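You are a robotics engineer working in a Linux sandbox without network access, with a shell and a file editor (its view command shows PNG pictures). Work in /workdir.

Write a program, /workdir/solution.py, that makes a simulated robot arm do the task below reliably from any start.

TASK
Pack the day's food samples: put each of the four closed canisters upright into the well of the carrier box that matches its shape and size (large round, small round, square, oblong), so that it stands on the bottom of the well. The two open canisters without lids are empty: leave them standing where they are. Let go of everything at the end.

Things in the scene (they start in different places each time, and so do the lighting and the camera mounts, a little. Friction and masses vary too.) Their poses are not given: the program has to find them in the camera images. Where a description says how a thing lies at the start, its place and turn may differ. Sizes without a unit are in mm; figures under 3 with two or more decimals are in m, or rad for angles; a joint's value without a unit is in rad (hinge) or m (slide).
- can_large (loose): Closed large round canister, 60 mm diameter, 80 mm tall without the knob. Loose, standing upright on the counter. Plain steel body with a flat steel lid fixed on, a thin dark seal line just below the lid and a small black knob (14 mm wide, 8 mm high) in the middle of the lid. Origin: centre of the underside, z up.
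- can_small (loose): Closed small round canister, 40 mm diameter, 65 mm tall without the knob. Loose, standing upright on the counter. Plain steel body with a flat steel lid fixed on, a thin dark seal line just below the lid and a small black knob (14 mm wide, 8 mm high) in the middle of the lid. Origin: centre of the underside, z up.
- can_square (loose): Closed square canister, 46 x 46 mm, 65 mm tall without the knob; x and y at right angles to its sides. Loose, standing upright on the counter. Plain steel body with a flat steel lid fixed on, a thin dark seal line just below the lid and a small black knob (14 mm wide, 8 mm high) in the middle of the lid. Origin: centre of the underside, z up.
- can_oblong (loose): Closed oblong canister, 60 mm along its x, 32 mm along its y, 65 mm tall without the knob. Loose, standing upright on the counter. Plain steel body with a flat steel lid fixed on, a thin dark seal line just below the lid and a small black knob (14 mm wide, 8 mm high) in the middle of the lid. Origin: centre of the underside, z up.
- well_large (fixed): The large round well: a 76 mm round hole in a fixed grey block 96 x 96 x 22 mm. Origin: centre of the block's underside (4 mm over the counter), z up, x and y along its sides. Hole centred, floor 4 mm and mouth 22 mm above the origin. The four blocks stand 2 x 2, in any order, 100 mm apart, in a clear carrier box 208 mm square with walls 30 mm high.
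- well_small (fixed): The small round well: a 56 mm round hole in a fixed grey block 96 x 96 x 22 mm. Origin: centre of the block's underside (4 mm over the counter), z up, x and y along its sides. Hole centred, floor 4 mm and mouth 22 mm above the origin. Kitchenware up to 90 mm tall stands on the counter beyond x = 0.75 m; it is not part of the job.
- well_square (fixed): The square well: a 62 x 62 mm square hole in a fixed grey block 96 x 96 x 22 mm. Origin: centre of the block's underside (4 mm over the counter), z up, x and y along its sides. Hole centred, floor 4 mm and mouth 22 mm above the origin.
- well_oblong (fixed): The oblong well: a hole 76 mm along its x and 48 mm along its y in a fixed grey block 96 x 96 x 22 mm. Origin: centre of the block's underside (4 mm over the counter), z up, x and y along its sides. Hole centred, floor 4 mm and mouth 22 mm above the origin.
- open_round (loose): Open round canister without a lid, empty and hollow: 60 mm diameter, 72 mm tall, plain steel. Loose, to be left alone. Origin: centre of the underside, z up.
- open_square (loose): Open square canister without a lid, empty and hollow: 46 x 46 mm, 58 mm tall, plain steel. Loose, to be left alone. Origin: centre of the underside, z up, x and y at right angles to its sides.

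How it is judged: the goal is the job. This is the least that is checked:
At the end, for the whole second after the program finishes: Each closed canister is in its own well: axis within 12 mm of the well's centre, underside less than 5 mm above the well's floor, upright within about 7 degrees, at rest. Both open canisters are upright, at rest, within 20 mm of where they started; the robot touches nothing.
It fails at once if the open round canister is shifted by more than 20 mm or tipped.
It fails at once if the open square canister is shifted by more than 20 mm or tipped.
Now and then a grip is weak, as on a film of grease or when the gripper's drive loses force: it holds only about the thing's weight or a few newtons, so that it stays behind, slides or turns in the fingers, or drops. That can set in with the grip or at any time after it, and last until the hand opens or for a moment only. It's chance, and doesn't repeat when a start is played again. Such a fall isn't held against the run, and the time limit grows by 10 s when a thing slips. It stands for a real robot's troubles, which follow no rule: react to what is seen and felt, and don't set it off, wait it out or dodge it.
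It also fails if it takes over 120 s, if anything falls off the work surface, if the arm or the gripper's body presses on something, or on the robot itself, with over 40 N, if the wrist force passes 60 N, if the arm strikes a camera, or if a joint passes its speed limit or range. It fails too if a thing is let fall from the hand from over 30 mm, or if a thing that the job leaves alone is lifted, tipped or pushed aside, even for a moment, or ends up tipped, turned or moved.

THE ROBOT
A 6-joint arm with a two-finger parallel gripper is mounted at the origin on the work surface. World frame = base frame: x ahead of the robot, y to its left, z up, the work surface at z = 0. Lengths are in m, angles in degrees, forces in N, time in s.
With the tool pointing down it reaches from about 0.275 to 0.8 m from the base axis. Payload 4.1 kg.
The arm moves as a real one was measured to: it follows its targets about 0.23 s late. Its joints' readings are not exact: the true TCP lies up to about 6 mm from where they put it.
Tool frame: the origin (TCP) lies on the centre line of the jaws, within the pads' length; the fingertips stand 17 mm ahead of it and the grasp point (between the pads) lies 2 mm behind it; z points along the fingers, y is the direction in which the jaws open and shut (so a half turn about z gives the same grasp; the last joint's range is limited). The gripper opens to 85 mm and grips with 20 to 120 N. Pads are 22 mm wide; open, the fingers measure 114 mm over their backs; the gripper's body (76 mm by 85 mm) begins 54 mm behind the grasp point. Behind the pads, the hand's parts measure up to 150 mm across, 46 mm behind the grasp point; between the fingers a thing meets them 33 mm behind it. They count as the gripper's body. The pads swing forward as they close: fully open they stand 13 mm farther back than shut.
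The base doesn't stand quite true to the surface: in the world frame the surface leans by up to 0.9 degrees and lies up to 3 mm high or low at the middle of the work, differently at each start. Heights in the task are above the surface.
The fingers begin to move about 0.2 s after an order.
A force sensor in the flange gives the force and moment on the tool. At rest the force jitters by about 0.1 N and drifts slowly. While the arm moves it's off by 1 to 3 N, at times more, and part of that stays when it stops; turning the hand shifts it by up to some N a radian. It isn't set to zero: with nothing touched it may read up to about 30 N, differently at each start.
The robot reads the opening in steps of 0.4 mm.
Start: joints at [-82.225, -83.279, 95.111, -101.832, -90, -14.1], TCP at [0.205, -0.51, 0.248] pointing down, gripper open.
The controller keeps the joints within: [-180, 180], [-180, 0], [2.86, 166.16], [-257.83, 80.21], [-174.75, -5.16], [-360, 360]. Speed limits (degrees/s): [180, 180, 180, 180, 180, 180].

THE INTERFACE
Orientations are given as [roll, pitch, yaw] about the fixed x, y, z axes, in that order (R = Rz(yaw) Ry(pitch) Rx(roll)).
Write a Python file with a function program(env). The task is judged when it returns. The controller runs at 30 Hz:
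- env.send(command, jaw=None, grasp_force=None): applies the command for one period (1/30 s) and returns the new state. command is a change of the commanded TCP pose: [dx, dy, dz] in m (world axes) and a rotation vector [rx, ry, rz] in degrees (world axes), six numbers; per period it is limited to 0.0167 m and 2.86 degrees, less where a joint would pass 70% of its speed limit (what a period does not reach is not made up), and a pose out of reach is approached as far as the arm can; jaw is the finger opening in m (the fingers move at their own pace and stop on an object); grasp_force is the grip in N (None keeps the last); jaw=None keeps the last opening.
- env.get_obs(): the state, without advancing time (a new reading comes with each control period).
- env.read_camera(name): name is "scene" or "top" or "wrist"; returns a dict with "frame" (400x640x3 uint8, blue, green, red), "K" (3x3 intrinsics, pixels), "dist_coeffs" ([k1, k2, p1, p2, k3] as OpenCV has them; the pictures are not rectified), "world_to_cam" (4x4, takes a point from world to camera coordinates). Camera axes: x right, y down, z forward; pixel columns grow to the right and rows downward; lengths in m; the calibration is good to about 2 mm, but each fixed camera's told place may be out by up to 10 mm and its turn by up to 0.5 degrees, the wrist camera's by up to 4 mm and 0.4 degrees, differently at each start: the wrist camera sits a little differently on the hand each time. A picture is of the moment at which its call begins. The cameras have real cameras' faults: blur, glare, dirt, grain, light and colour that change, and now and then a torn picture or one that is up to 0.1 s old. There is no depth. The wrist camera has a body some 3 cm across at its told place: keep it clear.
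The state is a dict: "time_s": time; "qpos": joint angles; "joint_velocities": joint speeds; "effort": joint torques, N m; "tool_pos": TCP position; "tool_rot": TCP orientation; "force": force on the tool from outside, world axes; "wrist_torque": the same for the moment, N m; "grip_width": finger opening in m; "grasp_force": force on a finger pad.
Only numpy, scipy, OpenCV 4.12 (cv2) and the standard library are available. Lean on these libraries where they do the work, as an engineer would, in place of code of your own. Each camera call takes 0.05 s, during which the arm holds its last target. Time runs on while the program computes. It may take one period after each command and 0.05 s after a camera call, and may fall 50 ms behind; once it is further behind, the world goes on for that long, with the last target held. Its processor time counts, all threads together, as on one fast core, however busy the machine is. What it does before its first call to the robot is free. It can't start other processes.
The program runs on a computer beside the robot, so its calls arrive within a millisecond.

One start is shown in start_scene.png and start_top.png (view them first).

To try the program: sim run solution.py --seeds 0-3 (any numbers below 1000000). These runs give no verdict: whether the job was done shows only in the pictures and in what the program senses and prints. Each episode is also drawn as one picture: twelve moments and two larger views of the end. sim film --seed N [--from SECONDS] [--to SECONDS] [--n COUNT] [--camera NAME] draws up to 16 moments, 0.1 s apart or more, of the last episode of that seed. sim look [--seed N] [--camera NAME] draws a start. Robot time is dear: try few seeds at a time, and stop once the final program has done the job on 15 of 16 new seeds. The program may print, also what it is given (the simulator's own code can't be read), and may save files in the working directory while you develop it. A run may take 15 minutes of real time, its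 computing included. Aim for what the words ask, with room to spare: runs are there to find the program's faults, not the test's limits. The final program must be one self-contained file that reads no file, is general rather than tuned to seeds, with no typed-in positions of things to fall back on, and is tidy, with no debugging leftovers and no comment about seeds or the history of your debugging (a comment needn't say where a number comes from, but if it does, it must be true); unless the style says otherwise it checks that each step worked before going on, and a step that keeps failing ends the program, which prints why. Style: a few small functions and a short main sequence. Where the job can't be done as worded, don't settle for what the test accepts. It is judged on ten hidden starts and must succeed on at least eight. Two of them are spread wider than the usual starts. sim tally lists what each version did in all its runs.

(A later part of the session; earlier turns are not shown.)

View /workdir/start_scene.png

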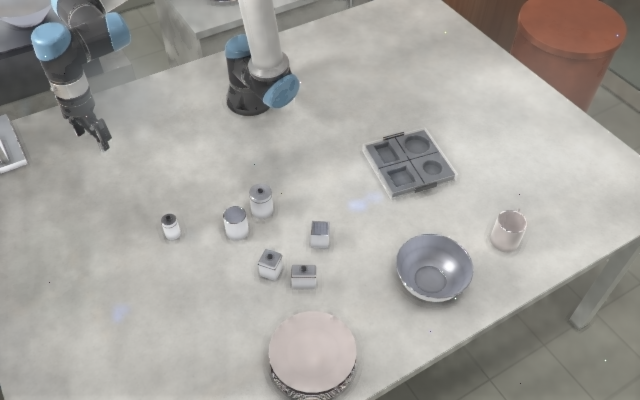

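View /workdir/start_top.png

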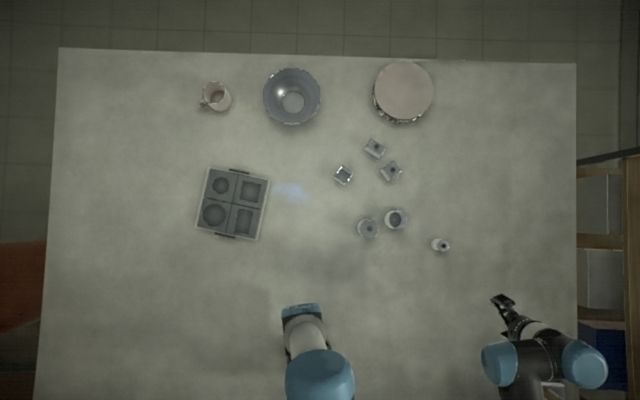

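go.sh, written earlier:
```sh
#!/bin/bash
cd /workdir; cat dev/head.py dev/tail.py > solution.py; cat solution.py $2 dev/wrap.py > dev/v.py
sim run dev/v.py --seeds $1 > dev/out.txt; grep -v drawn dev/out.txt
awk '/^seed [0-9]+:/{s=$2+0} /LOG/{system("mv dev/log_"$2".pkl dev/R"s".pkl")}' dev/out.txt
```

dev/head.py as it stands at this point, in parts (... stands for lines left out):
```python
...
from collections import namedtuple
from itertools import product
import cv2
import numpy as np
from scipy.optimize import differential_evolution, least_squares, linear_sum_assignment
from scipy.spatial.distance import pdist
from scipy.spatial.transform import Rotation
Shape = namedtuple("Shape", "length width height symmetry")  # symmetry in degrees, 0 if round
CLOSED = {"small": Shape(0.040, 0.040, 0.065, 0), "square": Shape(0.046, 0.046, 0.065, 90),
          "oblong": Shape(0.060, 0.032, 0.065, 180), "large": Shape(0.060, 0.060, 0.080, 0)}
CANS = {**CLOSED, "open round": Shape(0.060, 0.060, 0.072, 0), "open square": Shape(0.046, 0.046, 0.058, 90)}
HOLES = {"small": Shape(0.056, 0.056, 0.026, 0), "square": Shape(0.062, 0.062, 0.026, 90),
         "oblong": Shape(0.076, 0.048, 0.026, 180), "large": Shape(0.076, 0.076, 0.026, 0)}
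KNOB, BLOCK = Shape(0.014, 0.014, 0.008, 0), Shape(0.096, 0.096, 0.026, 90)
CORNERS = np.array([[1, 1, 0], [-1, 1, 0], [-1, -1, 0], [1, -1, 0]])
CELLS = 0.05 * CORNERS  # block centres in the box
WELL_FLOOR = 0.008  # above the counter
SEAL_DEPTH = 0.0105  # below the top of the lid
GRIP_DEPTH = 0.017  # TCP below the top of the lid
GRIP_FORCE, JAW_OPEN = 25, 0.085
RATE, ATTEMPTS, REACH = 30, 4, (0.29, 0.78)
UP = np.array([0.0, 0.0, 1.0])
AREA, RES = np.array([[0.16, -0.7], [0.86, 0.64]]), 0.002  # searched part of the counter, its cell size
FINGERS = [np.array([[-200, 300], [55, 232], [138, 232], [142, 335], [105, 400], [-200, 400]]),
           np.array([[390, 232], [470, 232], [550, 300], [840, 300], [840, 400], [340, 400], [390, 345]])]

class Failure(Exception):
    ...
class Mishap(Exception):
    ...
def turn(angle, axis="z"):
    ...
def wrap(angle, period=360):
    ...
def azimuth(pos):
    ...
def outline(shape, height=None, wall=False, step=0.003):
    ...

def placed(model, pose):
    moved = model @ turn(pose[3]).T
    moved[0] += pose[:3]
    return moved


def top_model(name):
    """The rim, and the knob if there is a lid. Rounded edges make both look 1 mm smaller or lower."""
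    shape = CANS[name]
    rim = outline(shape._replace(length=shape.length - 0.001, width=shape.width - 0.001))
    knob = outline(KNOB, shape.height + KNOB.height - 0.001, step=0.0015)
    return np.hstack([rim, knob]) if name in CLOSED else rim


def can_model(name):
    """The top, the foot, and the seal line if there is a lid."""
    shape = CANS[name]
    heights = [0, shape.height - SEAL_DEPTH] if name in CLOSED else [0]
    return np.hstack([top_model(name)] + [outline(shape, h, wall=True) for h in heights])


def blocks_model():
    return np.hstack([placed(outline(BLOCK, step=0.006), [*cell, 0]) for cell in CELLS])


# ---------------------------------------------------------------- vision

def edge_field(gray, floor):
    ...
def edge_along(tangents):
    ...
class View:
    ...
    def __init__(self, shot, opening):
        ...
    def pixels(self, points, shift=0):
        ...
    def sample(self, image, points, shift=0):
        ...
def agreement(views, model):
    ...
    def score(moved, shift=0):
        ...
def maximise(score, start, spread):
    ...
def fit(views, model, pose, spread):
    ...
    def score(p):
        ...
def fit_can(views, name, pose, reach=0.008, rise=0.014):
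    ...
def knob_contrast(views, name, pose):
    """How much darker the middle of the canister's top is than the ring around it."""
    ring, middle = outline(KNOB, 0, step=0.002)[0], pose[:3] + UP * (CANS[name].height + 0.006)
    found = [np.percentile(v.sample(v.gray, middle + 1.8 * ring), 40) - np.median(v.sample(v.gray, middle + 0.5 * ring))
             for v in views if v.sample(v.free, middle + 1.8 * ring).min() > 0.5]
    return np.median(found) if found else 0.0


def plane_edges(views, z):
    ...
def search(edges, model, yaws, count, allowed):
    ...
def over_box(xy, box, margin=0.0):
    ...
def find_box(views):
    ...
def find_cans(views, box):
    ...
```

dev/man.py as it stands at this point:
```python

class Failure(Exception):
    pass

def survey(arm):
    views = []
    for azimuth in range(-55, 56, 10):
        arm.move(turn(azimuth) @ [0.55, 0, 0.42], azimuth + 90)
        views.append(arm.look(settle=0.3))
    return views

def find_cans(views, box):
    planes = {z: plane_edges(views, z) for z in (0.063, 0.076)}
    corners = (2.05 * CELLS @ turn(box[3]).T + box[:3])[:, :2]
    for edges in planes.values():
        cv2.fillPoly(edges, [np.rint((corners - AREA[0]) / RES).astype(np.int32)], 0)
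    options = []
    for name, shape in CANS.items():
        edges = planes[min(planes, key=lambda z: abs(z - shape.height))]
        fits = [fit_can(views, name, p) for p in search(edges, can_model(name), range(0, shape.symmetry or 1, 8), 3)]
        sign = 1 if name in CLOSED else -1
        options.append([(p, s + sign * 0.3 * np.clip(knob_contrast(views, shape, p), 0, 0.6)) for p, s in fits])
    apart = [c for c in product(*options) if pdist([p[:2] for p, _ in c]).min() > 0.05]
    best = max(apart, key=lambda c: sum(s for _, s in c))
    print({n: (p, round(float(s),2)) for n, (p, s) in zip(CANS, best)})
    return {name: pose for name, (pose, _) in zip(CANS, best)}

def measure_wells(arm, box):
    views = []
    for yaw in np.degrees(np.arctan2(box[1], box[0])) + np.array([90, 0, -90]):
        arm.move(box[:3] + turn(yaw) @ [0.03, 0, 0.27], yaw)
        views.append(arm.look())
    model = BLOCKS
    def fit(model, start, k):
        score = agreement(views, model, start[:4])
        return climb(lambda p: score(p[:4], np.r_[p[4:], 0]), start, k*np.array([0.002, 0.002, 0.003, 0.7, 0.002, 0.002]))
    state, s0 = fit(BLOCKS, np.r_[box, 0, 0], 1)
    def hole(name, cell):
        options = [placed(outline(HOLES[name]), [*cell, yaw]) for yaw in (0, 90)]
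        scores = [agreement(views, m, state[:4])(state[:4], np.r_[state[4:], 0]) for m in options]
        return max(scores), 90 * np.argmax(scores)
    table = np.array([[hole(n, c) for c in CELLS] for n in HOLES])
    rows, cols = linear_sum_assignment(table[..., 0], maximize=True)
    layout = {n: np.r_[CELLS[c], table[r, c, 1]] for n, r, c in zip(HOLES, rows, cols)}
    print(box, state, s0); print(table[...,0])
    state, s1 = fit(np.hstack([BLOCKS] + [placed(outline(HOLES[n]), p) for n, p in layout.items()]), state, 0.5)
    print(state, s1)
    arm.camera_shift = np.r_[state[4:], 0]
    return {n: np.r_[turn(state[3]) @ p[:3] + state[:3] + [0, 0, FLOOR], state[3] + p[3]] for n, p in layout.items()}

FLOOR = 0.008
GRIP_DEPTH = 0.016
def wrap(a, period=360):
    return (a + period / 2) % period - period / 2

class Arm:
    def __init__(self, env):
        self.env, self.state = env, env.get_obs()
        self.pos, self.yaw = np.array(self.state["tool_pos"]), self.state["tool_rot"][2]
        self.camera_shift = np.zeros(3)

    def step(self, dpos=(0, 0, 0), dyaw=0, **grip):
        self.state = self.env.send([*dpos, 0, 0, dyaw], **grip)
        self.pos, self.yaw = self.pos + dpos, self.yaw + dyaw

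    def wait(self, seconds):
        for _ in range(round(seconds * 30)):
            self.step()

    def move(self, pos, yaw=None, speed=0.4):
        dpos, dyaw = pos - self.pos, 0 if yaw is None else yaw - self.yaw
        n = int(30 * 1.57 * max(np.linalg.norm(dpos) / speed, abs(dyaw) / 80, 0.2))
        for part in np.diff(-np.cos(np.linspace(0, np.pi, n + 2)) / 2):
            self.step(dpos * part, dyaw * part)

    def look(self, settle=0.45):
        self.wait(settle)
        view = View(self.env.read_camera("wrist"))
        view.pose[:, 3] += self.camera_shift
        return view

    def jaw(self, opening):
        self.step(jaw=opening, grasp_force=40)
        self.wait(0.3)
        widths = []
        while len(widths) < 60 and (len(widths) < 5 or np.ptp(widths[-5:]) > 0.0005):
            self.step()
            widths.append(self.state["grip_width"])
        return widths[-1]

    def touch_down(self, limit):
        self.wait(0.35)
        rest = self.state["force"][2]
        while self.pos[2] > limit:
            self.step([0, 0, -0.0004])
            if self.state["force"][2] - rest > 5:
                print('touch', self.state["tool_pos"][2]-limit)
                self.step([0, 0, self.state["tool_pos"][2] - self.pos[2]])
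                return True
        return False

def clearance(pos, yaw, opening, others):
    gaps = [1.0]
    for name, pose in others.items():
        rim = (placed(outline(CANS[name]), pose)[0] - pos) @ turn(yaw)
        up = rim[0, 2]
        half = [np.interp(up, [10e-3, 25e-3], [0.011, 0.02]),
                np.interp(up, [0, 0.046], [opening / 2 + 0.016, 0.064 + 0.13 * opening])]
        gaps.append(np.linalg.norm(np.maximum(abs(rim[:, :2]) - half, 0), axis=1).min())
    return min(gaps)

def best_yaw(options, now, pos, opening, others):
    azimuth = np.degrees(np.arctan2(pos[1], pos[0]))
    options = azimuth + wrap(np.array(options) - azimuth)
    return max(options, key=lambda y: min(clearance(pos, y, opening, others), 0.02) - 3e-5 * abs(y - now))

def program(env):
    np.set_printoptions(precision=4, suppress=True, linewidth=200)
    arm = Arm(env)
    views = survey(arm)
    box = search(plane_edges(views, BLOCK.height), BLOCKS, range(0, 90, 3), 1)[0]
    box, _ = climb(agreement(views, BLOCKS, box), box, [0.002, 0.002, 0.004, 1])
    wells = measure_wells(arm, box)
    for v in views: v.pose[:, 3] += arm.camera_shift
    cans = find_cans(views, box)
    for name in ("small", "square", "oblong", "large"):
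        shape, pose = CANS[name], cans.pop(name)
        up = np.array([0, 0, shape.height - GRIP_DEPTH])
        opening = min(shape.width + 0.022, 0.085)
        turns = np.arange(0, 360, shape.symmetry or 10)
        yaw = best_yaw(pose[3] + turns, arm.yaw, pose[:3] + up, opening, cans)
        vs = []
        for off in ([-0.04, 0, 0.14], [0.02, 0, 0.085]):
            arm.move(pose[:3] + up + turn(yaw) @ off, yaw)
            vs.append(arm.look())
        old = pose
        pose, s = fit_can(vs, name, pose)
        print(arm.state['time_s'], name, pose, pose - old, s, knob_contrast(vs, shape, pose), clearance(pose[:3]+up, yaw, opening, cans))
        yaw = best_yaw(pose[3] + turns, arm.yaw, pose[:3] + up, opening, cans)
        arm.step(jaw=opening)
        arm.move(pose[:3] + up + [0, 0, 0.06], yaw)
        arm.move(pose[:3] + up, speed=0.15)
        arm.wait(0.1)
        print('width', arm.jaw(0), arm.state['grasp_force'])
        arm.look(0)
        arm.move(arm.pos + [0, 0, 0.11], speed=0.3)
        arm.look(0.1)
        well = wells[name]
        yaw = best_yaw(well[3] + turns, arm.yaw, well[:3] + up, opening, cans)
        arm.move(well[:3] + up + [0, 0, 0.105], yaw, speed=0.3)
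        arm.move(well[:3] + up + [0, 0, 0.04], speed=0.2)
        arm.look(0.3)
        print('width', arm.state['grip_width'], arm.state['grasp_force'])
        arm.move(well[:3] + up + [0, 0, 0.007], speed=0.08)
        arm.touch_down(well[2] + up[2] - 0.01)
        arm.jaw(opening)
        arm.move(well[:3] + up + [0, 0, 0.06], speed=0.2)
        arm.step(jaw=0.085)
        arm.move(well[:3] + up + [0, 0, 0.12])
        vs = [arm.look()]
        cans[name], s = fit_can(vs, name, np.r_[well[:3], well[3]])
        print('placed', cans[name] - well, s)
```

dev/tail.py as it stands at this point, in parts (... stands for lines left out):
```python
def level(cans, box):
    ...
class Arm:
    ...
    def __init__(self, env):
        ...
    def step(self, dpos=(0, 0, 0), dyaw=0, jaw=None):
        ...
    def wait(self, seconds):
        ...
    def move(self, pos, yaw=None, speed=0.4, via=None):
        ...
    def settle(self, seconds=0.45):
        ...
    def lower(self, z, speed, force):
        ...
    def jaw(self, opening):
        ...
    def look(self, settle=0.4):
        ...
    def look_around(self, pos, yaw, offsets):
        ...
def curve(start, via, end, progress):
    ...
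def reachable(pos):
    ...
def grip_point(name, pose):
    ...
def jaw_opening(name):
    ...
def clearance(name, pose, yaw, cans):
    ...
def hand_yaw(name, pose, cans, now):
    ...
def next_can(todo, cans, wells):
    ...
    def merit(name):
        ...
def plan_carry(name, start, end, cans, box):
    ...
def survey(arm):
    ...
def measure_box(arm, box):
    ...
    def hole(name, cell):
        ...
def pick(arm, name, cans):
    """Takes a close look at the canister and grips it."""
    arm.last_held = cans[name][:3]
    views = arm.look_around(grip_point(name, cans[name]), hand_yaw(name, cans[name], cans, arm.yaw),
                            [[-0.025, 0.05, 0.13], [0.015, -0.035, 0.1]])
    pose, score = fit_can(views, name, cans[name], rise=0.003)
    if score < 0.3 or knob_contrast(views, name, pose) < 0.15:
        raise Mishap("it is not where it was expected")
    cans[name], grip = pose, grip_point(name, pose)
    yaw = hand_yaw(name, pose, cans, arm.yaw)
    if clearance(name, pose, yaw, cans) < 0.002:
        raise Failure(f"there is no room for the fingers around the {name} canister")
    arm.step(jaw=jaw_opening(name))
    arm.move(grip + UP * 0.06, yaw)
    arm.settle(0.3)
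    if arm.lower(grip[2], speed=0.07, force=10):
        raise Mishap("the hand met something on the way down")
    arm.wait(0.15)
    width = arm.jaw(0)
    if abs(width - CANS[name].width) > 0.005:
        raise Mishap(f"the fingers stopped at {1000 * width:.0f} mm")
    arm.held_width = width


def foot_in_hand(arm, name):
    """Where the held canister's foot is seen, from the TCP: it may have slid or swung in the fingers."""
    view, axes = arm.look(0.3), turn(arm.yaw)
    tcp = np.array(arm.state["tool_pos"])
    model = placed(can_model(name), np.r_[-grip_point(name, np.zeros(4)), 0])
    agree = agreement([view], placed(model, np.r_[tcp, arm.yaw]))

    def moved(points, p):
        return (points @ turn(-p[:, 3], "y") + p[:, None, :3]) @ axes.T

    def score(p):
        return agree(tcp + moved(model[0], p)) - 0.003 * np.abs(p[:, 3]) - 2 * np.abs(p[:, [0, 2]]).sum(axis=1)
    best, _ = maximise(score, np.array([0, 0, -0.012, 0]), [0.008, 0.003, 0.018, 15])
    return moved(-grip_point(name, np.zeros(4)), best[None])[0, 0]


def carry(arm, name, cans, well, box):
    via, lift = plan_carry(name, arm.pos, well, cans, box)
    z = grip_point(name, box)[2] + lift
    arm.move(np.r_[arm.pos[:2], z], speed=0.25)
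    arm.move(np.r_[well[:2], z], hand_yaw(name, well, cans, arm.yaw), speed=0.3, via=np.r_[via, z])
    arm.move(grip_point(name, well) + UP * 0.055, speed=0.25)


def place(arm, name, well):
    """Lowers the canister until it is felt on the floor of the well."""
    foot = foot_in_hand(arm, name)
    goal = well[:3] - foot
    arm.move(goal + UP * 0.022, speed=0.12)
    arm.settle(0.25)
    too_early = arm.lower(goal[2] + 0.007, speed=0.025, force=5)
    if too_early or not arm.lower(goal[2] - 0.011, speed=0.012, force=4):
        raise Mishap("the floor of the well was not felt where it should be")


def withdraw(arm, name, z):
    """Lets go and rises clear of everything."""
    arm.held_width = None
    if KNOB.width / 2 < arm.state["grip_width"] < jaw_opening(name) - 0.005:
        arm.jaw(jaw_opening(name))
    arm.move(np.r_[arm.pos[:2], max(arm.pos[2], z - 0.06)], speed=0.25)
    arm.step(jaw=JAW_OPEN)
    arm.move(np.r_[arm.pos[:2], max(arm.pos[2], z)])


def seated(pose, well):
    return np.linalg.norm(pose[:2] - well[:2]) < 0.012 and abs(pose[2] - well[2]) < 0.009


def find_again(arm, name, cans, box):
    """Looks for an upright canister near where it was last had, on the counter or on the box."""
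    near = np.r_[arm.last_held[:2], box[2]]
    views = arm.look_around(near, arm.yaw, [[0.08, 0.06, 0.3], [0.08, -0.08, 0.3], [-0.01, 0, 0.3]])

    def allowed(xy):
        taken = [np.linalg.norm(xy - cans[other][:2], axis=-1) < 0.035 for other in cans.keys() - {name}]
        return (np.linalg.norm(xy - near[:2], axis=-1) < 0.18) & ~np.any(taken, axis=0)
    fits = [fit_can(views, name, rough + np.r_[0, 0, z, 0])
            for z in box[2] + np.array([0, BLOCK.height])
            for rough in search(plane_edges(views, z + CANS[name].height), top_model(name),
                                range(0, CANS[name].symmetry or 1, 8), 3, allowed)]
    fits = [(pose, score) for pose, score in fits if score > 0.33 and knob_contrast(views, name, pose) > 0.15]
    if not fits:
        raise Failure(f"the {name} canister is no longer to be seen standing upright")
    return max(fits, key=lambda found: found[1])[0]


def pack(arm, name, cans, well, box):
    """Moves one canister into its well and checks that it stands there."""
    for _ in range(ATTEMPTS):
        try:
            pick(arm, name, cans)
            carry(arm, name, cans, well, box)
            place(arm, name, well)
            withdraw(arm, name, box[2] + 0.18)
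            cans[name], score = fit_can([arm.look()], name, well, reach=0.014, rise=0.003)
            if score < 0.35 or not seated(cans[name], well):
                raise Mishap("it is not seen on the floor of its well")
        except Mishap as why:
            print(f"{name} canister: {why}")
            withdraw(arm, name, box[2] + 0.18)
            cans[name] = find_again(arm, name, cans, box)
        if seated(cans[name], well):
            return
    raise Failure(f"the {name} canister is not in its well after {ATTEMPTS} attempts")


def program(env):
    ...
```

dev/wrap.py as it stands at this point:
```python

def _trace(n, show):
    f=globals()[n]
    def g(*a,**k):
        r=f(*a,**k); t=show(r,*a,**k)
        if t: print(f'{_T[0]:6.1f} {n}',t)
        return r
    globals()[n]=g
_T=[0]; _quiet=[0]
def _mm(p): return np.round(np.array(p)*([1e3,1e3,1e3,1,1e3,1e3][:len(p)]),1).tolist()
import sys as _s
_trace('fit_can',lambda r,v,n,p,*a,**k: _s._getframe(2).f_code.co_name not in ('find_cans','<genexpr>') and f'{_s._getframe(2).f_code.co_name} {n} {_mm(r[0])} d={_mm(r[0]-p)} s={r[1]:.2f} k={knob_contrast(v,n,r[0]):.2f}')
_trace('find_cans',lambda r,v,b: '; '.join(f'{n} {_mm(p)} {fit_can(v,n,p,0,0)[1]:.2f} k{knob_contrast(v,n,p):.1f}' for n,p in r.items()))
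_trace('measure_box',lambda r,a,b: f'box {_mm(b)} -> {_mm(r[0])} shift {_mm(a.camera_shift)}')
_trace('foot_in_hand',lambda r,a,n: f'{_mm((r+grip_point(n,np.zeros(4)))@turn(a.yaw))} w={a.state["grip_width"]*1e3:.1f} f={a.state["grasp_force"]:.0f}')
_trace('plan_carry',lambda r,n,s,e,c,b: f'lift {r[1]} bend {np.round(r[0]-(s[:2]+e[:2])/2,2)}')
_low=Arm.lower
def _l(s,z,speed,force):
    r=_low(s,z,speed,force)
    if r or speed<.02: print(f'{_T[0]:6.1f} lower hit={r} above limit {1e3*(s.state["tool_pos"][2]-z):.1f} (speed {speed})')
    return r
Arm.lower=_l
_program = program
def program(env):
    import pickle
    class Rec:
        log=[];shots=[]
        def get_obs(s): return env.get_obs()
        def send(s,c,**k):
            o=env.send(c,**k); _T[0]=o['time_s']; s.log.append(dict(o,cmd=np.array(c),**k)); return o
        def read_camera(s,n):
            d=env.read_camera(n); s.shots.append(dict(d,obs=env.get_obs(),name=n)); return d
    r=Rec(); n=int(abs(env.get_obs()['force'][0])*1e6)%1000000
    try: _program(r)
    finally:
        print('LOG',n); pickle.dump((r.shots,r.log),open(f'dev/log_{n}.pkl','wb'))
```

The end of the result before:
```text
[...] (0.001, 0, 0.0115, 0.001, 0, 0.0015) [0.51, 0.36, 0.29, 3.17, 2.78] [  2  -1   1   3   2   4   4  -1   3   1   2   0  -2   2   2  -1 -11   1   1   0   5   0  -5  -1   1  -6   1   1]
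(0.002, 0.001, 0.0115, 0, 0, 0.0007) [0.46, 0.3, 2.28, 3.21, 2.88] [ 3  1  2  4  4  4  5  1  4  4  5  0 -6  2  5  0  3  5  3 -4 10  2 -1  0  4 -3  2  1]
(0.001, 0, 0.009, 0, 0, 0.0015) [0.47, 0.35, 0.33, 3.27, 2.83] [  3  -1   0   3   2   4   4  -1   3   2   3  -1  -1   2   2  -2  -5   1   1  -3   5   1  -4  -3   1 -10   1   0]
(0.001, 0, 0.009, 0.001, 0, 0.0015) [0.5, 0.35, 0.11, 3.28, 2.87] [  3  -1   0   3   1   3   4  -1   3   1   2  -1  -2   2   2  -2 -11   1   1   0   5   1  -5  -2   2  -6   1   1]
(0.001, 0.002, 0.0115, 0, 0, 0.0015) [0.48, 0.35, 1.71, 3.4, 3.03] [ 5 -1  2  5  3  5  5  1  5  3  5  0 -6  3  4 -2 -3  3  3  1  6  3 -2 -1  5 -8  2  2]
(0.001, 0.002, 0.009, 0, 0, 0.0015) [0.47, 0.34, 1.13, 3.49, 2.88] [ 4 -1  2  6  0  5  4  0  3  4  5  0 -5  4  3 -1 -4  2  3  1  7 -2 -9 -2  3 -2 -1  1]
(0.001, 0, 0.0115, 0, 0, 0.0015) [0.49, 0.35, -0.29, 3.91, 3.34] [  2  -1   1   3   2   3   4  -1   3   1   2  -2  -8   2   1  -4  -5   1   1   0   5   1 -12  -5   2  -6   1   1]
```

```bash
cd /workdir/dev; python3 - <<'E'
s=open('head.py').read()
a=s.index('def top_model'); b=s.index('def blocks_model')
s=s[:a]+'''def grown(shape, by):
    return shape._replace(length=shape.length + by, width=shape.width + by)


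def top_model(name):
    """The rounded rim and, if there is a lid, the knob, whose dense points give it more weight."""
    shape = CANS[name]
    rim = outline(grown(shape, -0.001))
    knob = outline(grown(KNOB, -0.0005), shape.height + KNOB.height - 0.001, step=0.0008)
    return np.hstack([rim, knob]) if name in CLOSED else rim


def can_model(name):
    """The top and the foot and, if there is a lid, the edge of its flat face and the seal line."""
    shape = CANS[name]
    parts = [top_model(name), outline(grown(shape, -0.001), 0.001, wall=True)]
    if name in CLOSED:
        parts += [outline(grown(shape, -0.005)), outline(grown(shape, 0.001), shape.height - SEAL_DEPTH, wall=True)]
    return np.hstack(parts)


'''+s[b:]
s=s.replace("SEAL_DEPTH = 0.0105","SEAL_DEPTH = 0.0115").replace("GRIP_DEPTH = 0.017","GRIP_DEPTH = 0.016").replace("= 25, 0.085","= 35, 0.085")
s=s.replace("return np.median(found) if found","return np.percentile(found, 70) if found")
open('head.py','w').write(s)
s=open('tail.py').read()
a=s.index('def foot_in_hand'); b=s.index('def carry'); s=s[:a]+s[b:]
a=s.index('    def lower'); b=s.index('    def jaw')
s=s[:a]+'''    def lower(self, z, speeds, force):
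        """Goes down to z, unless it meets this much force; says whether it did. speeds maps height to speed."""
        rest = self.state["force"][2]
        while (height := self.pos[2] - z) > 1e-6:
            self.step(-UP * min(np.interp(height, list(speeds), list(speeds.values())) / RATE, height))
            if self.state["force"][2] - rest > force:
                self.step(UP * (self.state["tool_pos"][2] - self.pos[2]))
                return True
        return False

'''+s[b:]
s=s.replace("arm.lower(grip[2], speed=0.07, force=10)","arm.lower(grip[2], {0.005: 0.03, 0.025: 0.08}, force=10)")
s=s.replace("cans[name], rise=0.003)","cans[name], rise=0.007)").replace("score < 0.3 or knob_contrast(views, name, pose) < 0.15","score < 0.24 or knob_contrast(views, name, pose) < 0.1")
s=s.replace("    arm.move(grip_point(name, well) + UP * 0.055, speed=0.25)\n","")
a=s.index('def place('); b=s.index('def withdraw')
s=s[:a]+'''def place(arm, name, well):
    """Lowers the canister until it stands on something; says whether that was as deep as the well's floor.

    An early stop is the well's rim, which a nudge sideways gets past, or else the canister has slid in the fingers.
    """
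    goal, height, stops = grip_point(name, well), 0.036, []
    for nudge in ([0, 0], [1, 0], [-1, 0], [0, 1], [0, -1], [0, 0]):
        arm.move(goal + turn(arm.yaw) @ np.r_[0.005 * np.array(nudge), height], speed=0.2)
        arm.settle(0.35)
        touched = arm.lower(goal[2] - 0.012, {0.016: 0.012, 0.024: 0.028}, force=5)
        stops.append(arm.pos[2] - goal[2])
        if stops[-1] < max(0.006, stops[0] - 0.01):
            return touched
        height = stops[0] + 0.005
        arm.move(np.r_[arm.pos[:2], goal[2] + height])
    arm.lower(goal[2], {0: 0.012}, force=5)
    return False


'''+s[b:]
s=s.replace('''            place(arm, name, well)
            withdraw(arm, name, box[2] + 0.18)
            cans[name], score = fit_can([arm.look()], name, well, reach=0.014, rise=0.003)
            if score < 0.35 or not seated(cans[name], well):
                raise Mishap("it is not seen on the floor of its well")
''','''            if not place(arm, name, well):
                raise Mishap("the floor of the well was not felt where it should be")
            withdraw(arm, name, box[2] + 0.18)
            views = [arm.look()]
            cans[name], score = fit_can(views, name, well, reach=0.014, rise=0.003)
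            if score < 0.35 or knob_contrast(views, name, cans[name]) < 0.2 or not seated(cans[name], well):
                raise Mishap("it is not clearly seen in its well")
''')
s=s.replace("abs(pose[2] - well[2]) < 0.009","pose[2] - well[2] < 0.009").replace("score > 0.33 and knob_contrast(views, name, pose) > 0.15","score > 0.28 and knob_contrast(views, name, pose) > 0.15")
open('tail.py','w').write(s)
s=open('wrap.py').read()
import re
s=re.sub(r"_trace\('foot_in.*\n","",s).replace("if r or speed<.02","if r or force<6").replace(" (speed {speed})",' f={s.state["grasp_force"]:.0f}')
s=s.replace("('find_cans','<genexpr>')","('find_cans','<genexpr>','find_again')")
s=s.replace("_low=Arm","_trace('find_again',lambda r,a,n,c,b: f'{_mm(r)} lost at {_mm(a.last_held)}')\n_low=Arm")
s=s.replace("_trace('plan_carry'","#")
open('wrap.py','w').write(s)
E
./go.sh 19-30 | cut -c1-330
```

```text
seed 19: ran (79.18 s, 3.27 s of it while the program computed)
  peaks (forces smoothed over 0.04 s; joint_speed as a share of its limit): {'wrist_N': 20.39, 'joint_speed': 0.41}
  printed:
      17.4 measure_box box [465.3, 224.9, 3.5, 64.4] -> [466.8, 223.7, 3.7, 65.0] shift [-1.2, -1.1, 0.0]
      17.4 find_cans small [540.7, -82.3, -0.8, 0.0] 0.52 k1.8; square [617.0, -86.4, 0.4, 75.8] 0.53 k1.8; oblong [468.5, -246.1, -3.5, 63.2] 0.56 k1.7; large [561.9, -365.4, -1.0, 0.0] 0.54 k1.8; open round [336.4, -244.5, 0.8, 0.0] 0.55 k0.0; open square [647.7, -235.0, 4.0, 7.5] 0.57 k0.0
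      22.5 fit_can pick oblong [468.5, -244.9, -1.0, 63.1] d=[-0.0, 1.2, -0.7, -0.2] s=0.53 k=1.15
      30.9 lower hit=True above limit 11.8 f=38
      32.6 fit_can pack oblong [442.9, 289.3, 14.1, 154.3] d=[0.2, -0.9, 2.4, -0.6] s=0.63 k=1.50
      35.3 fit_can pick small [540.6, -82.2, 3.9, 0.0] d=[-0.1, 0.1, 3.0, 0.0] s=0.35 k=0.52
    small canister: it slipped out of the fingers
      42.1 find_again [540.7, -82.9, 1.8, 0.0] lost at [541.0, -82.4, 86.5]
      44.2 fit_can pick small [540.3, -82.5, 3.9, 0.0] d=[-0.4, 0.4, 2.1, 0.0] s=0.40 k=0.76
      51.4 lower hit=True above limit 15.2 f=37
      53.1 fit_can pack small [533.4, 247.6, 14.3, 65.0] d=[0.2, -0.3, 2.7, 0.0] s=0.56 k=1.77
      55.6 fit_can pick square [616.4, -85.6, 3.8, 77.1] d=[-0.6, 0.8, 2.8, 1.3] s=0.46 k=0.58
      62.5 lower hit=True above limit 12.4 f=40
      64.2 fit_can pack square [491.4, 156.0, 12.2, 64.5] d=[0.4, -1.3, 0.6, -0.4] s=0.57 k=1.51
      67.4 fit_can pick large [561.7, -365.2, 3.9, 0.0] d=[-0.1, 0.2, 4.9, 0.0] s=0.42 k=0.72
      76.1 lower hit=True above limit 13.8 f=44
      77.7 fit_can pack large [400.0, 198.9, 12.5, 155.0] d=[-0.4, -0.7, 0.8, 0.0] s=0.45 k=1.46
    All four canisters stand in their wells.
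    LOG 668856
seed 20: ran (71.14 s, 3.12 s of it while the program computed)
  peaks (forces smoothed over 0.04 s; joint_speed as a share of its limit): {'wrist_N': 17.1, 'joint_speed': 0.63}
  printed:
      17.8 measure_box box [550.1, 138.2, 8.5, 1.3] -> [550.1, 135.9, 5.4, 1.6] shift [0.5, -0.7, 0.0]
      17.8 find_cans small [427.3, -168.6, 12.4, 0.0] 0.43 k1.4; square [457.6, -423.6, 9.7, 27.7] 0.48 k2.0; oblong [521.7, -252.3, 7.6, 9.6] 0.49 k2.0; large [602.3, -96.2, 14.0, 0.0] 0.50 k2.1; open round [647.4, -238.0, 3.9, 0.0] 0.52 k-0.0; open square [604.1, -383.0, 8.9, 40.0] 0.57 k-0.2
      22.5 fit_can pick small [423.1, -173.6, 4.9, 0.0] d=[-4.2, -5.0, -4.9, 0.0] s=0.31 k=0.82
      30.2 lower hit=True above limit 11.5 f=36
      31.9 fit_can pack small [598.2, 186.6, 15.4, 1.6] d=[-0.4, -0.6, 2.0, 0.0] s=0.55 k=1.95
      35.5 fit_can pick square [456.7, -421.8, 6.4, 27.8] d=[-0.9, 1.8, -4.0, 0.0] s=0.35 k=0.55
      45.7 lower hit=True above limit 7.6 f=40
      47.4 fit_can pack square [497.8, 182.9, 10.4, 93.2] d=[-0.8, -1.5, -3.0, 1.6] s=0.62 k=1.82
      50.7 fit_can pick oblong [521.0, -251.2, 6.6, 9.1] d=[-0.7, 1.2, -2.1, -0.5] s=0.45 k=1.05
      58.1 lower hit=True above limit 9.5 f=38
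      59.8 fit_can pack oblong [503.2, 83.2, 15.3, 1.7] d=[1.7, -1.2, 1.9, 0.0] s=0.62 k=1.66
      61.8 fit_can pick large [602.7, -99.5, 7.5, 0.0] d=[0.4, -3.3, 0.7, 0.0] s=0.40 k=1.42
      68.1 lower hit=True above limit 12.8 f=40
      69.7 fit_can pack large [602.3, 86.4, 14.8, 1.6] d=[0.8, -0.9, 1.4, 0.0] s=0.57 k=1.92
    All four canisters stand in their wells.
    LOG 685503
seed 21: ran (81.69 s, 3.52 s of it while the program computed)
  peaks (forces smoothed over 0.04 s; joint_speed as a share of its limit): {'wrist_N': 12.62, 'joint_speed': 0.48}
  printed:
      18.2 measure_box box [638.2, 102.0, 1.6, 66.7] -> [634.6, 98.7, 6.2, 66.7] shift [2.0, -3.4, 0.0]
      18.2 find_cans small [519.4, -231.7, 4.3, 0.0] 0.47 k2.1; square [701.0, -111.9, 4.6, 23.1] 0.48 k0.8; oblong [496.3, -440.1, 7.4, 58.7] 0.49 k1.7; large [547.3, -47.8, 2.2, 0.0] 0.49 k2.3; open round [622.5, -143.6, -0.4, 0.0] 0.53 k0.0; open square [564.5, -379.7, 5.8, 66.6] 0.50 k0.0
      23.7 fit_can pick square [699.1, -110.3, 4.8, 22.2] d=[-1.9, 1.6, 0.6, -0.9] s=0.49 k=1.28
      30.8 lower hit=True above limit 9.7 f=40
      32.5 fit_can pack square [609.1, 165.2, 11.7, 156.7] d=[0.6, 0.9, -2.5, -0.1] s=0.51 k=1.83
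      35.7 fit_can pick small [516.8, -229.7, 9.1, 0.0] d=[-2.7, 2.0, 4.4, 0.0] s=0.40 k=0.94
      44.9 lower hit=True above limit 11.6 f=36
      46.6 fit_can pack small [701.2, 126.7, 17.0, 66.7] d=[0.9, 1.8, 2.8, 0.0] s=0.42 k=1.94
      50.4 fit_can pick oblong [494.0, -438.4, 8.0, 58.3] d=[-2.3, 1.7, 2.1, -0.4] s=0.47 k=1.09
      60.1 lower hit=True above limit 9.3 f=37
      61.8 fit_can pack oblong [570.0, 72.7, 11.2, 156.7] d=[1.0, 0.2, -3.0, -0.1] s=0.51 k=1.63
      63.5 fit_can pick large [545.2, -45.6, 8.5, 0.0] d=[-2.1, 2.2, 4.9, 0.0] s=0.39 k=0.75
    large canister: it slipped out of the fingers
      70.3 find_again [542.8, -44.2, 5.8, 0.0] lost at [545.3, -45.7, 96.5]
      72.4 fit_can pick large [543.4, -42.9, 7.0, 0.0] d=[0.6, 1.4, 1.2, 0.0] s=0.41 k=0.80
      78.6 lower hit=True above limit 12.0 f=40
      80.3 fit_can pack large [662.5, 32.2, 17.1, 66.7] d=[1.6, -0.7, 2.9, 0.0] s=0.46 k=1.79
    All four canisters stand in their wells.
    LOG 88564
seed 22: ran (74.56 s, 4.28 s of it while the program computed)
  peaks (forces smoothed over 0.04 s; joint_speed as a share of its limit): {'wrist_N': 17.4, 'joint_speed': 0.41}
  printed:
      17.8 measure_box box [567.1, 164.7, -2.5, 8.9] -> [563.9, 162.1, 0.3, 9.3] shift [1.8, -0.8, 0.0]
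      17.8 find_cans small [567.5, -18.0, -6.1, 0.0] 0.45 k1.7; square [669.4, -274.1, -0.9, 26.3] 0.57 k2.0; oblong [423.2, -217.2, -0.5, 41.8] 0.38 k0.2; large [392.1, -340.6, 2.6, 0.0] 0.41 k0.2; open round [406.5, -118.5, 3.5, 0.0] 0.52 k0.0; open square [621.9, -197.0, 1.6, 76.3] 0.56 k0.0
      23.1 fit_can pick small [567.0, -16.4, -2.0, 0.0] d=[-0.5, 1.6, -2.0, 0.0] s=0.46 k=1.33
      30.1 lower hit=True above limit 9.3 f=36
      31.9 fit_can pack small [605.4, 218.7, 11.2, 9.3] d=[0.2, -0.9, 2.8, 0.0] s=0.55 k=2.03
      35.1 fit_can pick oblong [423.2, -214.3, -1.0, 41.5] d=[-0.0, 2.9, -2.6, -0.3] s=0.53 k=1.20
      43.7 lower hit=True above limit 9.1 f=38
      45.4 fit_can pack oblong [507.4, 203.5, 5.4, 8.8] d=[0.9, 0.1, -3.0, -0.5] s=0.61 k=1.74
      48.7 fit_can pick square [668.2, -273.1, -0.1, 25.9] d=[-1.2, 1.0, 0.3, -0.4] s=0.52 k=0.97
      58.7 lower hit=True above limit 9.7 f=39
      60.4 fit_can pack square [621.6, 120.4, 8.3, 9.7] d=[0.3, -0.4, -0.1, 0.5] s=0.66 k=1.82
      63.6 fit_can pick large [390.7, -339.1, 3.5, 0.0] d=[-1.4, 1.6, 1.4, 0.0] s=0.43 k=0.99
      71.5 lower hit=True above limit 13.1 f=39
      73.1 fit_can pack large [522.5, 104.4, 8.4, 99.3] d=[-0.2, -0.3, 0.0, 0.0] s=0.62 k=2.04
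    All four canisters stand in their wells.
    LOG 494269
seed 23: ran (79.34 s, 3.26 s of it while the program computed)
  peaks (forces smoothed over 0.04 s; joint_speed as a share of its limit): {'wrist_N': 17.57, 'joint_speed': 0.41}
  printed:
      17.2 measure_box box [480.0, 340.0, 5.5, 67.8] -> [476.9, 339.3, 4.8, 67.9] shift [1.8, 1.1, 0.0]
      17.2 find_cans small [489.3, -493.2, 8.4, 0.0] 0.50 k0.9; square [515.3, -240.6, 6.4, 35.0] 0.54 k1.1; oblong [504.6, -139.6, 6.2, 150.3] 0.62 k1.2; large [679.5, -228.1, 13.2, 0.0] 0.55 k1.3; open round [588.9, -361.9, -3.6, 0.0] 0.54 k0.8; open square [643.6, -77.2, 3.5, 48.6] 0.63 k0.2
      23.9 fit_can pick small [490.7, -493.3, 14.2, 0.0] d=[1.4, -0.1, 6.9, 0.0] s=0.60 k=1.08
      34.0 lower hit=True above limit 13.8 f=37
      35.7 fit_can pack small [449.8, 403.1, 15.7, 157.9] d=[0.5, -1.3, 2.9, 0.0] s=0.60 k=0.90
      39.5 fit_can pick square [515.5, -240.1, 6.7, 35.2] d=[0.2, 0.5, 0.3, 0.2] s=0.66 k=1.07
      49.7 lower hit=True above limit 10.2 f=40
      51.4 fit_can pack square [542.4, 366.7, 14.6, 68.5] d=[0.4, -0.1, 1.8, 0.6] s=0.69 k=0.76
      54.5 fit_can pick oblong [505.0, -138.8, 7.6, 151.4] d=[0.4, 0.8, 1.6, 1.0] s=0.71 k=1.13
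      62.5 lower hit=True above limit 11.0 f=38
      64.3 fit_can pack oblong [412.4, 311.6, 13.4, 157.8] d=[0.6, -0.1, 0.7, -0.2] s=0.73 k=0.95
      67.8 fit_can pick large [681.5, -228.9, 12.7, 0.0] d=[2.0, -0.7, 7.0, 0.0] s=0.58 k=1.04
      76.3 lower hit=True above limit 17.6 f=47
      77.9 fit_can pack large [505.5, 274.4, 14.9, 67.9] d=[1.1, 0.2, 2.2, 0.0] s=0.61 k=0.92
    All four canisters stand in their wells.
    LOG 50792
seed 24: ran (83.67 s, 4.83 s of it while the program computed)
  peaks (forces smoothed over 0.04 s; joint_speed as a share of its limit): {'wrist_N': 20.45, 'joint_speed': 0.52}
  printed:
      17.6 measure_box box [460.2, 241.3, 6.5, 0.7] -> [465.2, 238.3, 5.9, 0.7] shift [-2.8, -5.0, 0.0]
      17.6 find_cans small [515.3, -127.8, -4.8, 0.0] 0.47 k1.1; square [541.8, -282.2, -2.3, 36.0] 0.54 k1.2; oblong [649.1, -53.0, 5.1, 174.1] 0.47 k1.0; large [364.1, -320.0, -4.1, 0.0] 0.54 k1.1; open round [429.2, -88.4, 0.6, 0.0] 0.68 k0.1; open square [568.6, -354.9, 1.7, 34.6] 0.57 k0.2
      24.0 fit_can pick square [541.1, -282.0, 1.1, 36.9] d=[-0.7, 0.2, 1.7, 0.9] s=0.63 k=1.28
      33.7 lower hit=True above limit 8.5 f=39
      35.4 fit_can pack square [513.9, 289.1, 14.4, 1.0] d=[-0.6, 0.2, 0.4, 0.3] s=0.65 k=0.98
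      38.2 fit_can pick small [514.7, -126.6, 0.2, 0.0] d=[-0.6, 1.2, -0.8, 0.0] s=0.54 k=1.20
    small canister: it slipped out of the fingers
      45.0 find_again [514.1, -126.2, 0.7, 0.0] lost at [515.1, -126.8, 82.6]
      47.3 fit_can pick small [513.5, -125.4, 1.5, 0.0] d=[-0.6, 0.8, 0.8, 0.0] s=0.56 k=1.21
      54.6 lower hit=True above limit 10.2 f=37
      56.3 fit_can pack small [415.9, 186.1, 15.8, 0.7] d=[0.1, -1.6, 1.9, 0.0] s=0.64 k=1.01
      58.8 fit_can pick oblong [649.2, -54.1, 3.8, 174.6] d=[0.1, -1.1, -0.4, 0.5] s=0.65 k=1.64
      65.8 lower hit=True above limit 11.0 f=37
      67.5 fit_can pack oblong [516.3, 187.3, 16.8, -0.4] d=[0.5, -1.7, 2.8, -1.2] s=0.71 k=0.91
      70.8 fit_can pick large [364.1, -319.3, 0.3, 0.0] d=[-0.0, 0.7, 4.2, 0.0] s=0.60 k=1.29
      80.6 lower hit=True above limit 15.0 f=40
      82.2 fit_can pack large [414.6, 286.2, 15.4, 90.7] d=[0.0, -1.4, 1.5, 0.0] s=0.59 k=0.90
    All four canisters stand in their wells.
    LOG 909952
seed 25: ran (70.64 s, 3.66 s of it while the program computed)
  peaks (forces smoothed over 0.04 s; joint_speed as a share of its limit): {'wrist_N': 14.49, 'joint_speed': 0.41}
  printed:
      17.8 measure_box box [578.4, 147.5, 4.7, 82.4] -> [581.0, 147.3, 3.3, 82.8] shift [-2.5, -0.3, 0.0]
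      17.8 find_cans small [594.0, -356.5, 8.0, 0.0] 0.46 k1.2; square [517.8, -161.2, 3.7, 73.1] 0.56 k1.9; oblong [658.9, -103.3, 3.8, 63.4] 0.58 k1.8; large [630.6, -259.1, 4.1, 0.0] 0.51 k1.5; open round [390.0, -336.9, 2.7, 0.0] 0.55 k0.0; open square [445.5, -244.3, 6.3, 78.3] 0.62 k-0.0
      23.0 fit_can pick oblong [659.4, -103.1, 0.5, 61.4] d=[0.5, 0.2, -3.9, -2.0] s=0.64 k=1.74
      30.8 lower hit=True above limit 8.9 f=37
      32.6 fit_can pack oblong [539.2, 202.2, 11.3, 172.9] d=[1.5, -0.9, 0.0, 0.1] s=0.64 k=1.19
      35.2 fit_can pick square [516.4, -161.6, 3.2, 72.7] d=[-1.4, -0.4, -0.9, -0.4] s=0.57 k=1.69
      42.7 lower hit=True above limit 10.4 f=39
      44.4 fit_can pack square [637.3, 190.1, 9.6, 82.0] d=[0.4, -0.5, -1.6, -0.8] s=0.62 k=1.11
      47.8 fit_can pick small [593.4, -359.9, 6.1, 0.0] d=[-0.5, -3.4, 0.7, 0.0] s=0.46 k=1.73
      55.9 lower hit=True above limit 12.3 f=37
      57.6 fit_can pack small [625.2, 90.2, 9.5, 82.8] d=[0.8, -1.2, -1.7, 0.0] s=0.51 k=1.29
      60.3 fit_can pick large [630.8, -260.9, 5.2, 0.0] d=[0.1, -1.8, 0.2, 0.0] s=0.48 k=1.76
      67.6 lower hit=True above limit 12.8 f=42
      69.2 fit_can pack large [526.4, 103.1, 13.5, 172.8] d=[1.2, -0.8, 2.3, 0.0] s=0.50 k=1.51
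    All four canisters stand in their wells.
    LOG 750232
seed 26: ran (73.16 s, 3.31 s of it while the program computed)
  peaks (forces smoothed over 0.04 s; joint_speed as a share of its limit): {'wrist_N': 13.19, 'joint_speed': 0.48}
  printed:
      18.2 measure_box box [608.2, 59.0, 2.8, 12.2] -> [609.3, 61.8, 1.3, 12.1] shift [-0.7, 2.4, 0.0]
      18.2 find_cans small [657.0, -256.4, 6.0, 0.0] 0.53 k1.3; square [419.6, -345.6, 2.9, 6.7] 0.52 k1.2; oblong [702.5, -167.2, -1.7, 38.0] 0.53 k1.2; large [539.8, -157.8, 0.8, 0.0] 0.42 k1.0; open round [423.7, -428.2, 3.7, 0.0] 0.50 k0.0; open square [559.6, -329.0, 2.4, 66.4] 0.55 k0.4
      24.4 fit_can pick oblong [702.7, -165.9, 1.2, 37.1] d=[0.2, 1.3, -0.1, -1.0] s=0.55 k=1.06
      31.6 lower hit=True above limit 9.7 f=36
      33.3 fit_can pack oblong [550.7, 99.6, 6.6, 10.2] d=[0.8, -0.6, -2.6, -1.9] s=0.62 k=0.85
      36.0 fit_can pick small [659.0, -257.7, 5.1, 0.0] d=[1.9, -1.3, 3.3, 0.0] s=0.50 k=1.01
      42.6 lower hit=True above limit 14.3 f=37
      44.3 fit_can pack small [669.6, 22.5, 12.2, 102.1] d=[1.0, -0.9, 2.9, 0.0] s=0.55 k=0.78
      47.6 fit_can pick square [419.3, -345.5, 0.6, 6.5] d=[-0.3, 0.1, -2.4, -0.2] s=0.51 k=0.80
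      55.7 lower hit=True above limit 9.6 f=40
      57.4 fit_can pack square [570.6, 0.7, 10.8, 102.1] d=[-0.2, -1.7, 1.5, 0.1] s=0.70 k=0.76
      59.3 fit_can pick large [539.6, -157.5, 1.9, 0.0] d=[-0.3, 0.2, 0.1, 0.0] s=0.47 k=0.85
      70.1 lower hit=True above limit 12.1 f=39
      71.7 fit_can pack large [647.7, 120.2, 10.0, 102.1] d=[-0.0, -0.9, 0.8, 0.0] s=0.51 k=0.68
    All four canisters stand in their wells.
    LOG 353000
seed 27: ran (74.69 s, 3.21 s of it while the program computed)
  peaks (forces smoothed over 0.04 s; joint_speed as a share of its limit): {'wrist_N': 15.88, 'joint_speed': 0.53}
  printed:
      17.3 measure_box box [496.7, 292.4, 3.0, 80.0] -> [492.7, 287.7, 6.4, 80.2] shift [4.6, -1.9, 0.0]
      17.3 find_cans small [436.3, -118.1, -3.5, 0.0] 0.43 k1.7; square [523.0, -35.3, 1.4, 14.8] 0.48 k1.4; oblong [476.2, -254.8, -2.4, 65.1] 0.50 k1.7; large [595.5, -331.2, 3.7, 0.0] 0.50 k1.6; open round [631.7, -218.1, 3.1, 0.0] 0.51 k0.5; open square [428.6, -374.0, -1.1, 64.1] 0.56 k-0.0
      22.3 fit_can pick small [436.4, -117.2, 1.8, 0.0] d=[0.1, 0.9, 2.1, 0.0] s=0.46 k=1.43
      31.4 lower hit=True above limit 13.1 f=37
      33.1 fit_can pack small [452.6, 345.2, 15.8, 170.2] d=[0.6, -0.2, 1.3, 0.0] s=0.56 k=1.10
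      35.9 fit_can pick square [523.0, -35.1, 1.8, 18.0] d=[-0.0, 0.2, -0.6, 3.3] s=0.58 k=1.38
      44.4 lower hit=True above limit 12.5 f=39
      46.0 fit_can pack square [550.5, 328.7, 17.4, 81.4] d=[-0.1, 0.2, 2.9, 1.2] s=0.74 k=0.96
      49.8 fit_can pick oblong [474.1, -253.8, -0.4, 65.4] d=[-2.0, 1.0, 0.2, 0.2] s=0.54 k=1.48
      58.0 lower hit=True above limit 9.8 f=38
      59.7 fit_can pack oblong [436.2, 247.0, 12.7, 170.6] d=[1.3, 0.1, -1.8, 0.4] s=0.66 k=1.06
      63.3 fit_can pick large [596.4, -330.8, 4.9, 0.0] d=[0.9, 0.3, 3.4, 0.0] s=0.49 k=1.37
      71.6 lower hit=True above limit 15.0 f=40
      73.3 fit_can pack large [533.9, 229.3, 15.4, 80.2] d=[0.4, -0.6, 0.9, 0.0] s=0.69 k=0.98
    All four canisters stand in their wells.
    LOG 690021
seed 28: ran (78.69 s, 4.61 s of it while the program computed)
  peaks (forces smoothed over 0.04 s; joint_speed as a share of its limit): {'wrist_N': 11.71, 'joint_speed': 0.41}
  printed:
      17.5 measure_box box [544.5, 329.9, 5.0, 63.2] -> [547.2, 325.2, 7.6, 63.4] shift [-0.3, -4.7, 0.0]
      17.5 find_cans small [497.6, -204.3, 1.5, 0.0] 0.38 k1.1; square [565.1, -340.6, 1.5, 65.2] 0.43 k1.0; oblong [619.5, -33.3, 2.7, 148.5] 0.38 k0.7; large [391.2, -320.0, -0.2, 0.0] 0.37 k1.0; open round [457.7, -75.8, 1.0, 0.0] 0.44 k0.2; open square [484.0, -291.3, 2.3, 78.0] 0.47 k-0.0
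      24.2 fit_can pick small [496.4, -202.7, 4.9, 0.0] d=[-1.2, 1.7, 3.2, 0.0] s=0.32 k=0.65
      32.6 lower hit=True above limit 12.9 f=36
      34.3 fit_can pack small [614.4, 347.1, 16.8, 153.4] d=[0.1, -0.4, 1.2, 0.0] s=0.41 k=0.50
      38.1 fit_can pick square [563.5, -338.8, 5.7, 65.6] d=[-1.6, 1.8, 4.9, 0.4] s=0.40 k=0.85
      47.3 lower hit=True above limit 10.1 f=40
      49.0 fit_can pack square [480.2, 302.6, 12.8, 62.9] d=[0.1, -0.2, -2.7, -0.5] s=0.55 k=0.87
      51.6 fit_can pick oblong [618.0, -31.9, 5.0, 149.0] d=[-1.5, 1.4, 1.3, 0.5] s=0.44 k=0.76
      58.9 lower hit=True above limit 9.8 f=37
      60.6 fit_can pack oblong [570.0, 257.8, 15.4, 153.5] d=[0.5, -0.3, -0.2, 0.1] s=0.54 k=0.70
      64.2 fit_can pick large [390.2, -319.3, 4.0, 0.0] d=[-1.0, 0.6, 3.9, 0.0] s=0.34 k=0.72
      75.6 lower hit=True above limit 12.5 f=39
      77.3 fit_can pack large [525.3, 391.2, 17.2, 153.4] d=[0.4, -1.0, 1.6, 0.0] s=0.50 k=0.78
    All four canisters stand in their wells.
    LOG 609282
seed 29: ran (75.13 s, 4.17 s of it while the program computed)
  peaks (forces smoothed over 0.04 s; joint_speed as a share of its limit): {'wrist_N': 15.91, 'joint_speed': 0.41}
  printed:
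      17.4 measure_box box [470.7, 259.3, 4.9, 77.3] -> [470.1, 258.2, 1.6, 77.1] shift [1.0, 0.5, 0.0]
      17.4 find_cans small [579.8, -126.3, 8.9, 0.0] 0.45 k1.8; square [483.5, -187.0, 6.2, 34.4] 0.38 k1.8; oblong [560.2, -242.3, 5.0, 116.3] 0.40 k1.4; large [677.2, -126.1, 12.1, 0.0] 0.35 k1.7; open round [449.3, -429.1, 13.2, 0.0] 0.39 k-0.0; open square [413.8, -131.3, 5.5, 36.1] 0.50 k0.4
      23.6 fit_can pick oblong [559.0, -239.8, 6.4, 117.0] d=[-1.3, 2.6, -3.4, 0.7] s=0.42 k=1.56
      34.0 lower hit=True above limit 8.1 f=37
      35.7 fit_can pack oblong [435.5, 317.4, 12.6, 166.8] d=[2.9, -0.7, 3.0, -0.3] s=0.57 k=1.28
      38.7 fit_can pick small [578.5, -128.0, 7.0, 0.0] d=[-1.3, -1.6, -1.5, 0.0] s=0.40 k=1.58
      47.1 lower hit=True above limit 11.4 f=36
      48.8 fit_can pack small [531.3, 295.1, 12.2, 167.1] d=[1.2, -0.6, 2.5, 0.0] s=0.61 k=1.22
      51.9 fit_can pick square [481.8, -185.5, 5.7, 36.9] d=[-1.8, 1.5, -2.1, 2.5] s=0.37 k=1.46
      59.7 lower hit=True above limit 10.9 f=39
      61.4 fit_can pack square [508.5, 198.5, 7.3, 77.8] d=[0.8, 0.2, -2.3, 0.8] s=0.60 k=1.31
      64.0 fit_can pick large [678.6, -128.7, 8.1, 0.0] d=[1.3, -2.6, -2.0, 0.0] s=0.39 k=1.63
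      72.1 lower hit=True above limit 11.7 f=41
      73.7 fit_can pack large [411.0, 219.6, 11.8, 167.1] d=[0.7, -1.0, 2.2, 0.0] s=0.42 k=1.45
    All four canisters stand in their wells.
    LOG 500333
seed 30: ran (73.23 s, 3.21 s of it while the program computed)
  peaks (forces smoothed over 0.04 s; joint_speed as a share of its limit): {'wrist_N': 16.23, 'joint_speed': 0.41}
  printed:
      17.4 measure_box box [441.4, 215.9, -3.0, 5.4] -> [442.7, 215.2, -3.7, 5.6] shift [-0.2, -0.1, 0.0]
      17.4 find_cans small [531.9, -253.4, -0.9, 0.0] 0.49 k1.9; square [555.8, -134.2, -3.0, 13.3] 0.50 k1.9; oblong [420.1, -323.1, 1.8, 65.9] 0.55 k1.9; large [563.5, -334.8, 2.4, 0.0] 0.54 k2.1; open round [469.6, -413.3, -0.1, 0.0] 0.61 k0.0; open square [641.4, -42.5, -1.3, 35.7] 0.59 k-0.1
      22.5 fit_can pick square [553.6, -132.8, -0.3, 12.4] d=[-2.2, 1.3, 0.8, -0.9] s=0.55 k=1.76
      29.7 lower hit=True above limit 14.6 f=47
      31.4 fit_can pack square [486.5, 269.3, 5.3, 5.5] d=[-1.2, -0.5, 1.0, -0.1] s=0.63 k=1.28
      35.1 fit_can pick oblong [418.4, -323.4, -1.4, 65.0] d=[-1.7, -0.3, -1.8, -0.9] s=0.59 k=1.84
      43.1 lower hit=True above limit 10.4 f=37
      44.8 fit_can pack oblong [397.9, 159.4, 4.5, 5.1] d=[0.1, -1.2, 0.3, -0.5] s=0.67 k=1.57
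      47.8 fit_can pick small [530.2, -253.7, 1.7, 0.0] d=[-1.8, -0.3, 1.9, 0.0] s=0.44 k=1.82
      55.2 lower hit=True above limit 13.8 f=37
      56.9 fit_can pack small [497.4, 168.7, 7.2, 5.6] d=[0.0, -1.5, 2.9, 0.0] s=0.69 k=1.14
      60.0 fit_can pick large [562.5, -335.7, 4.0, 0.0] d=[-1.0, -0.9, 3.5, 0.0] s=0.47 k=2.07
      70.2 lower hit=True above limit 12.7 f=41
      71.8 fit_can pack large [387.7, 258.2, 7.1, 5.6] d=[-0.4, -1.9, 2.8, 0.0] s=0.52 k=1.35
    All four canisters stand in their wells.
    LOG 561825
12 run
```

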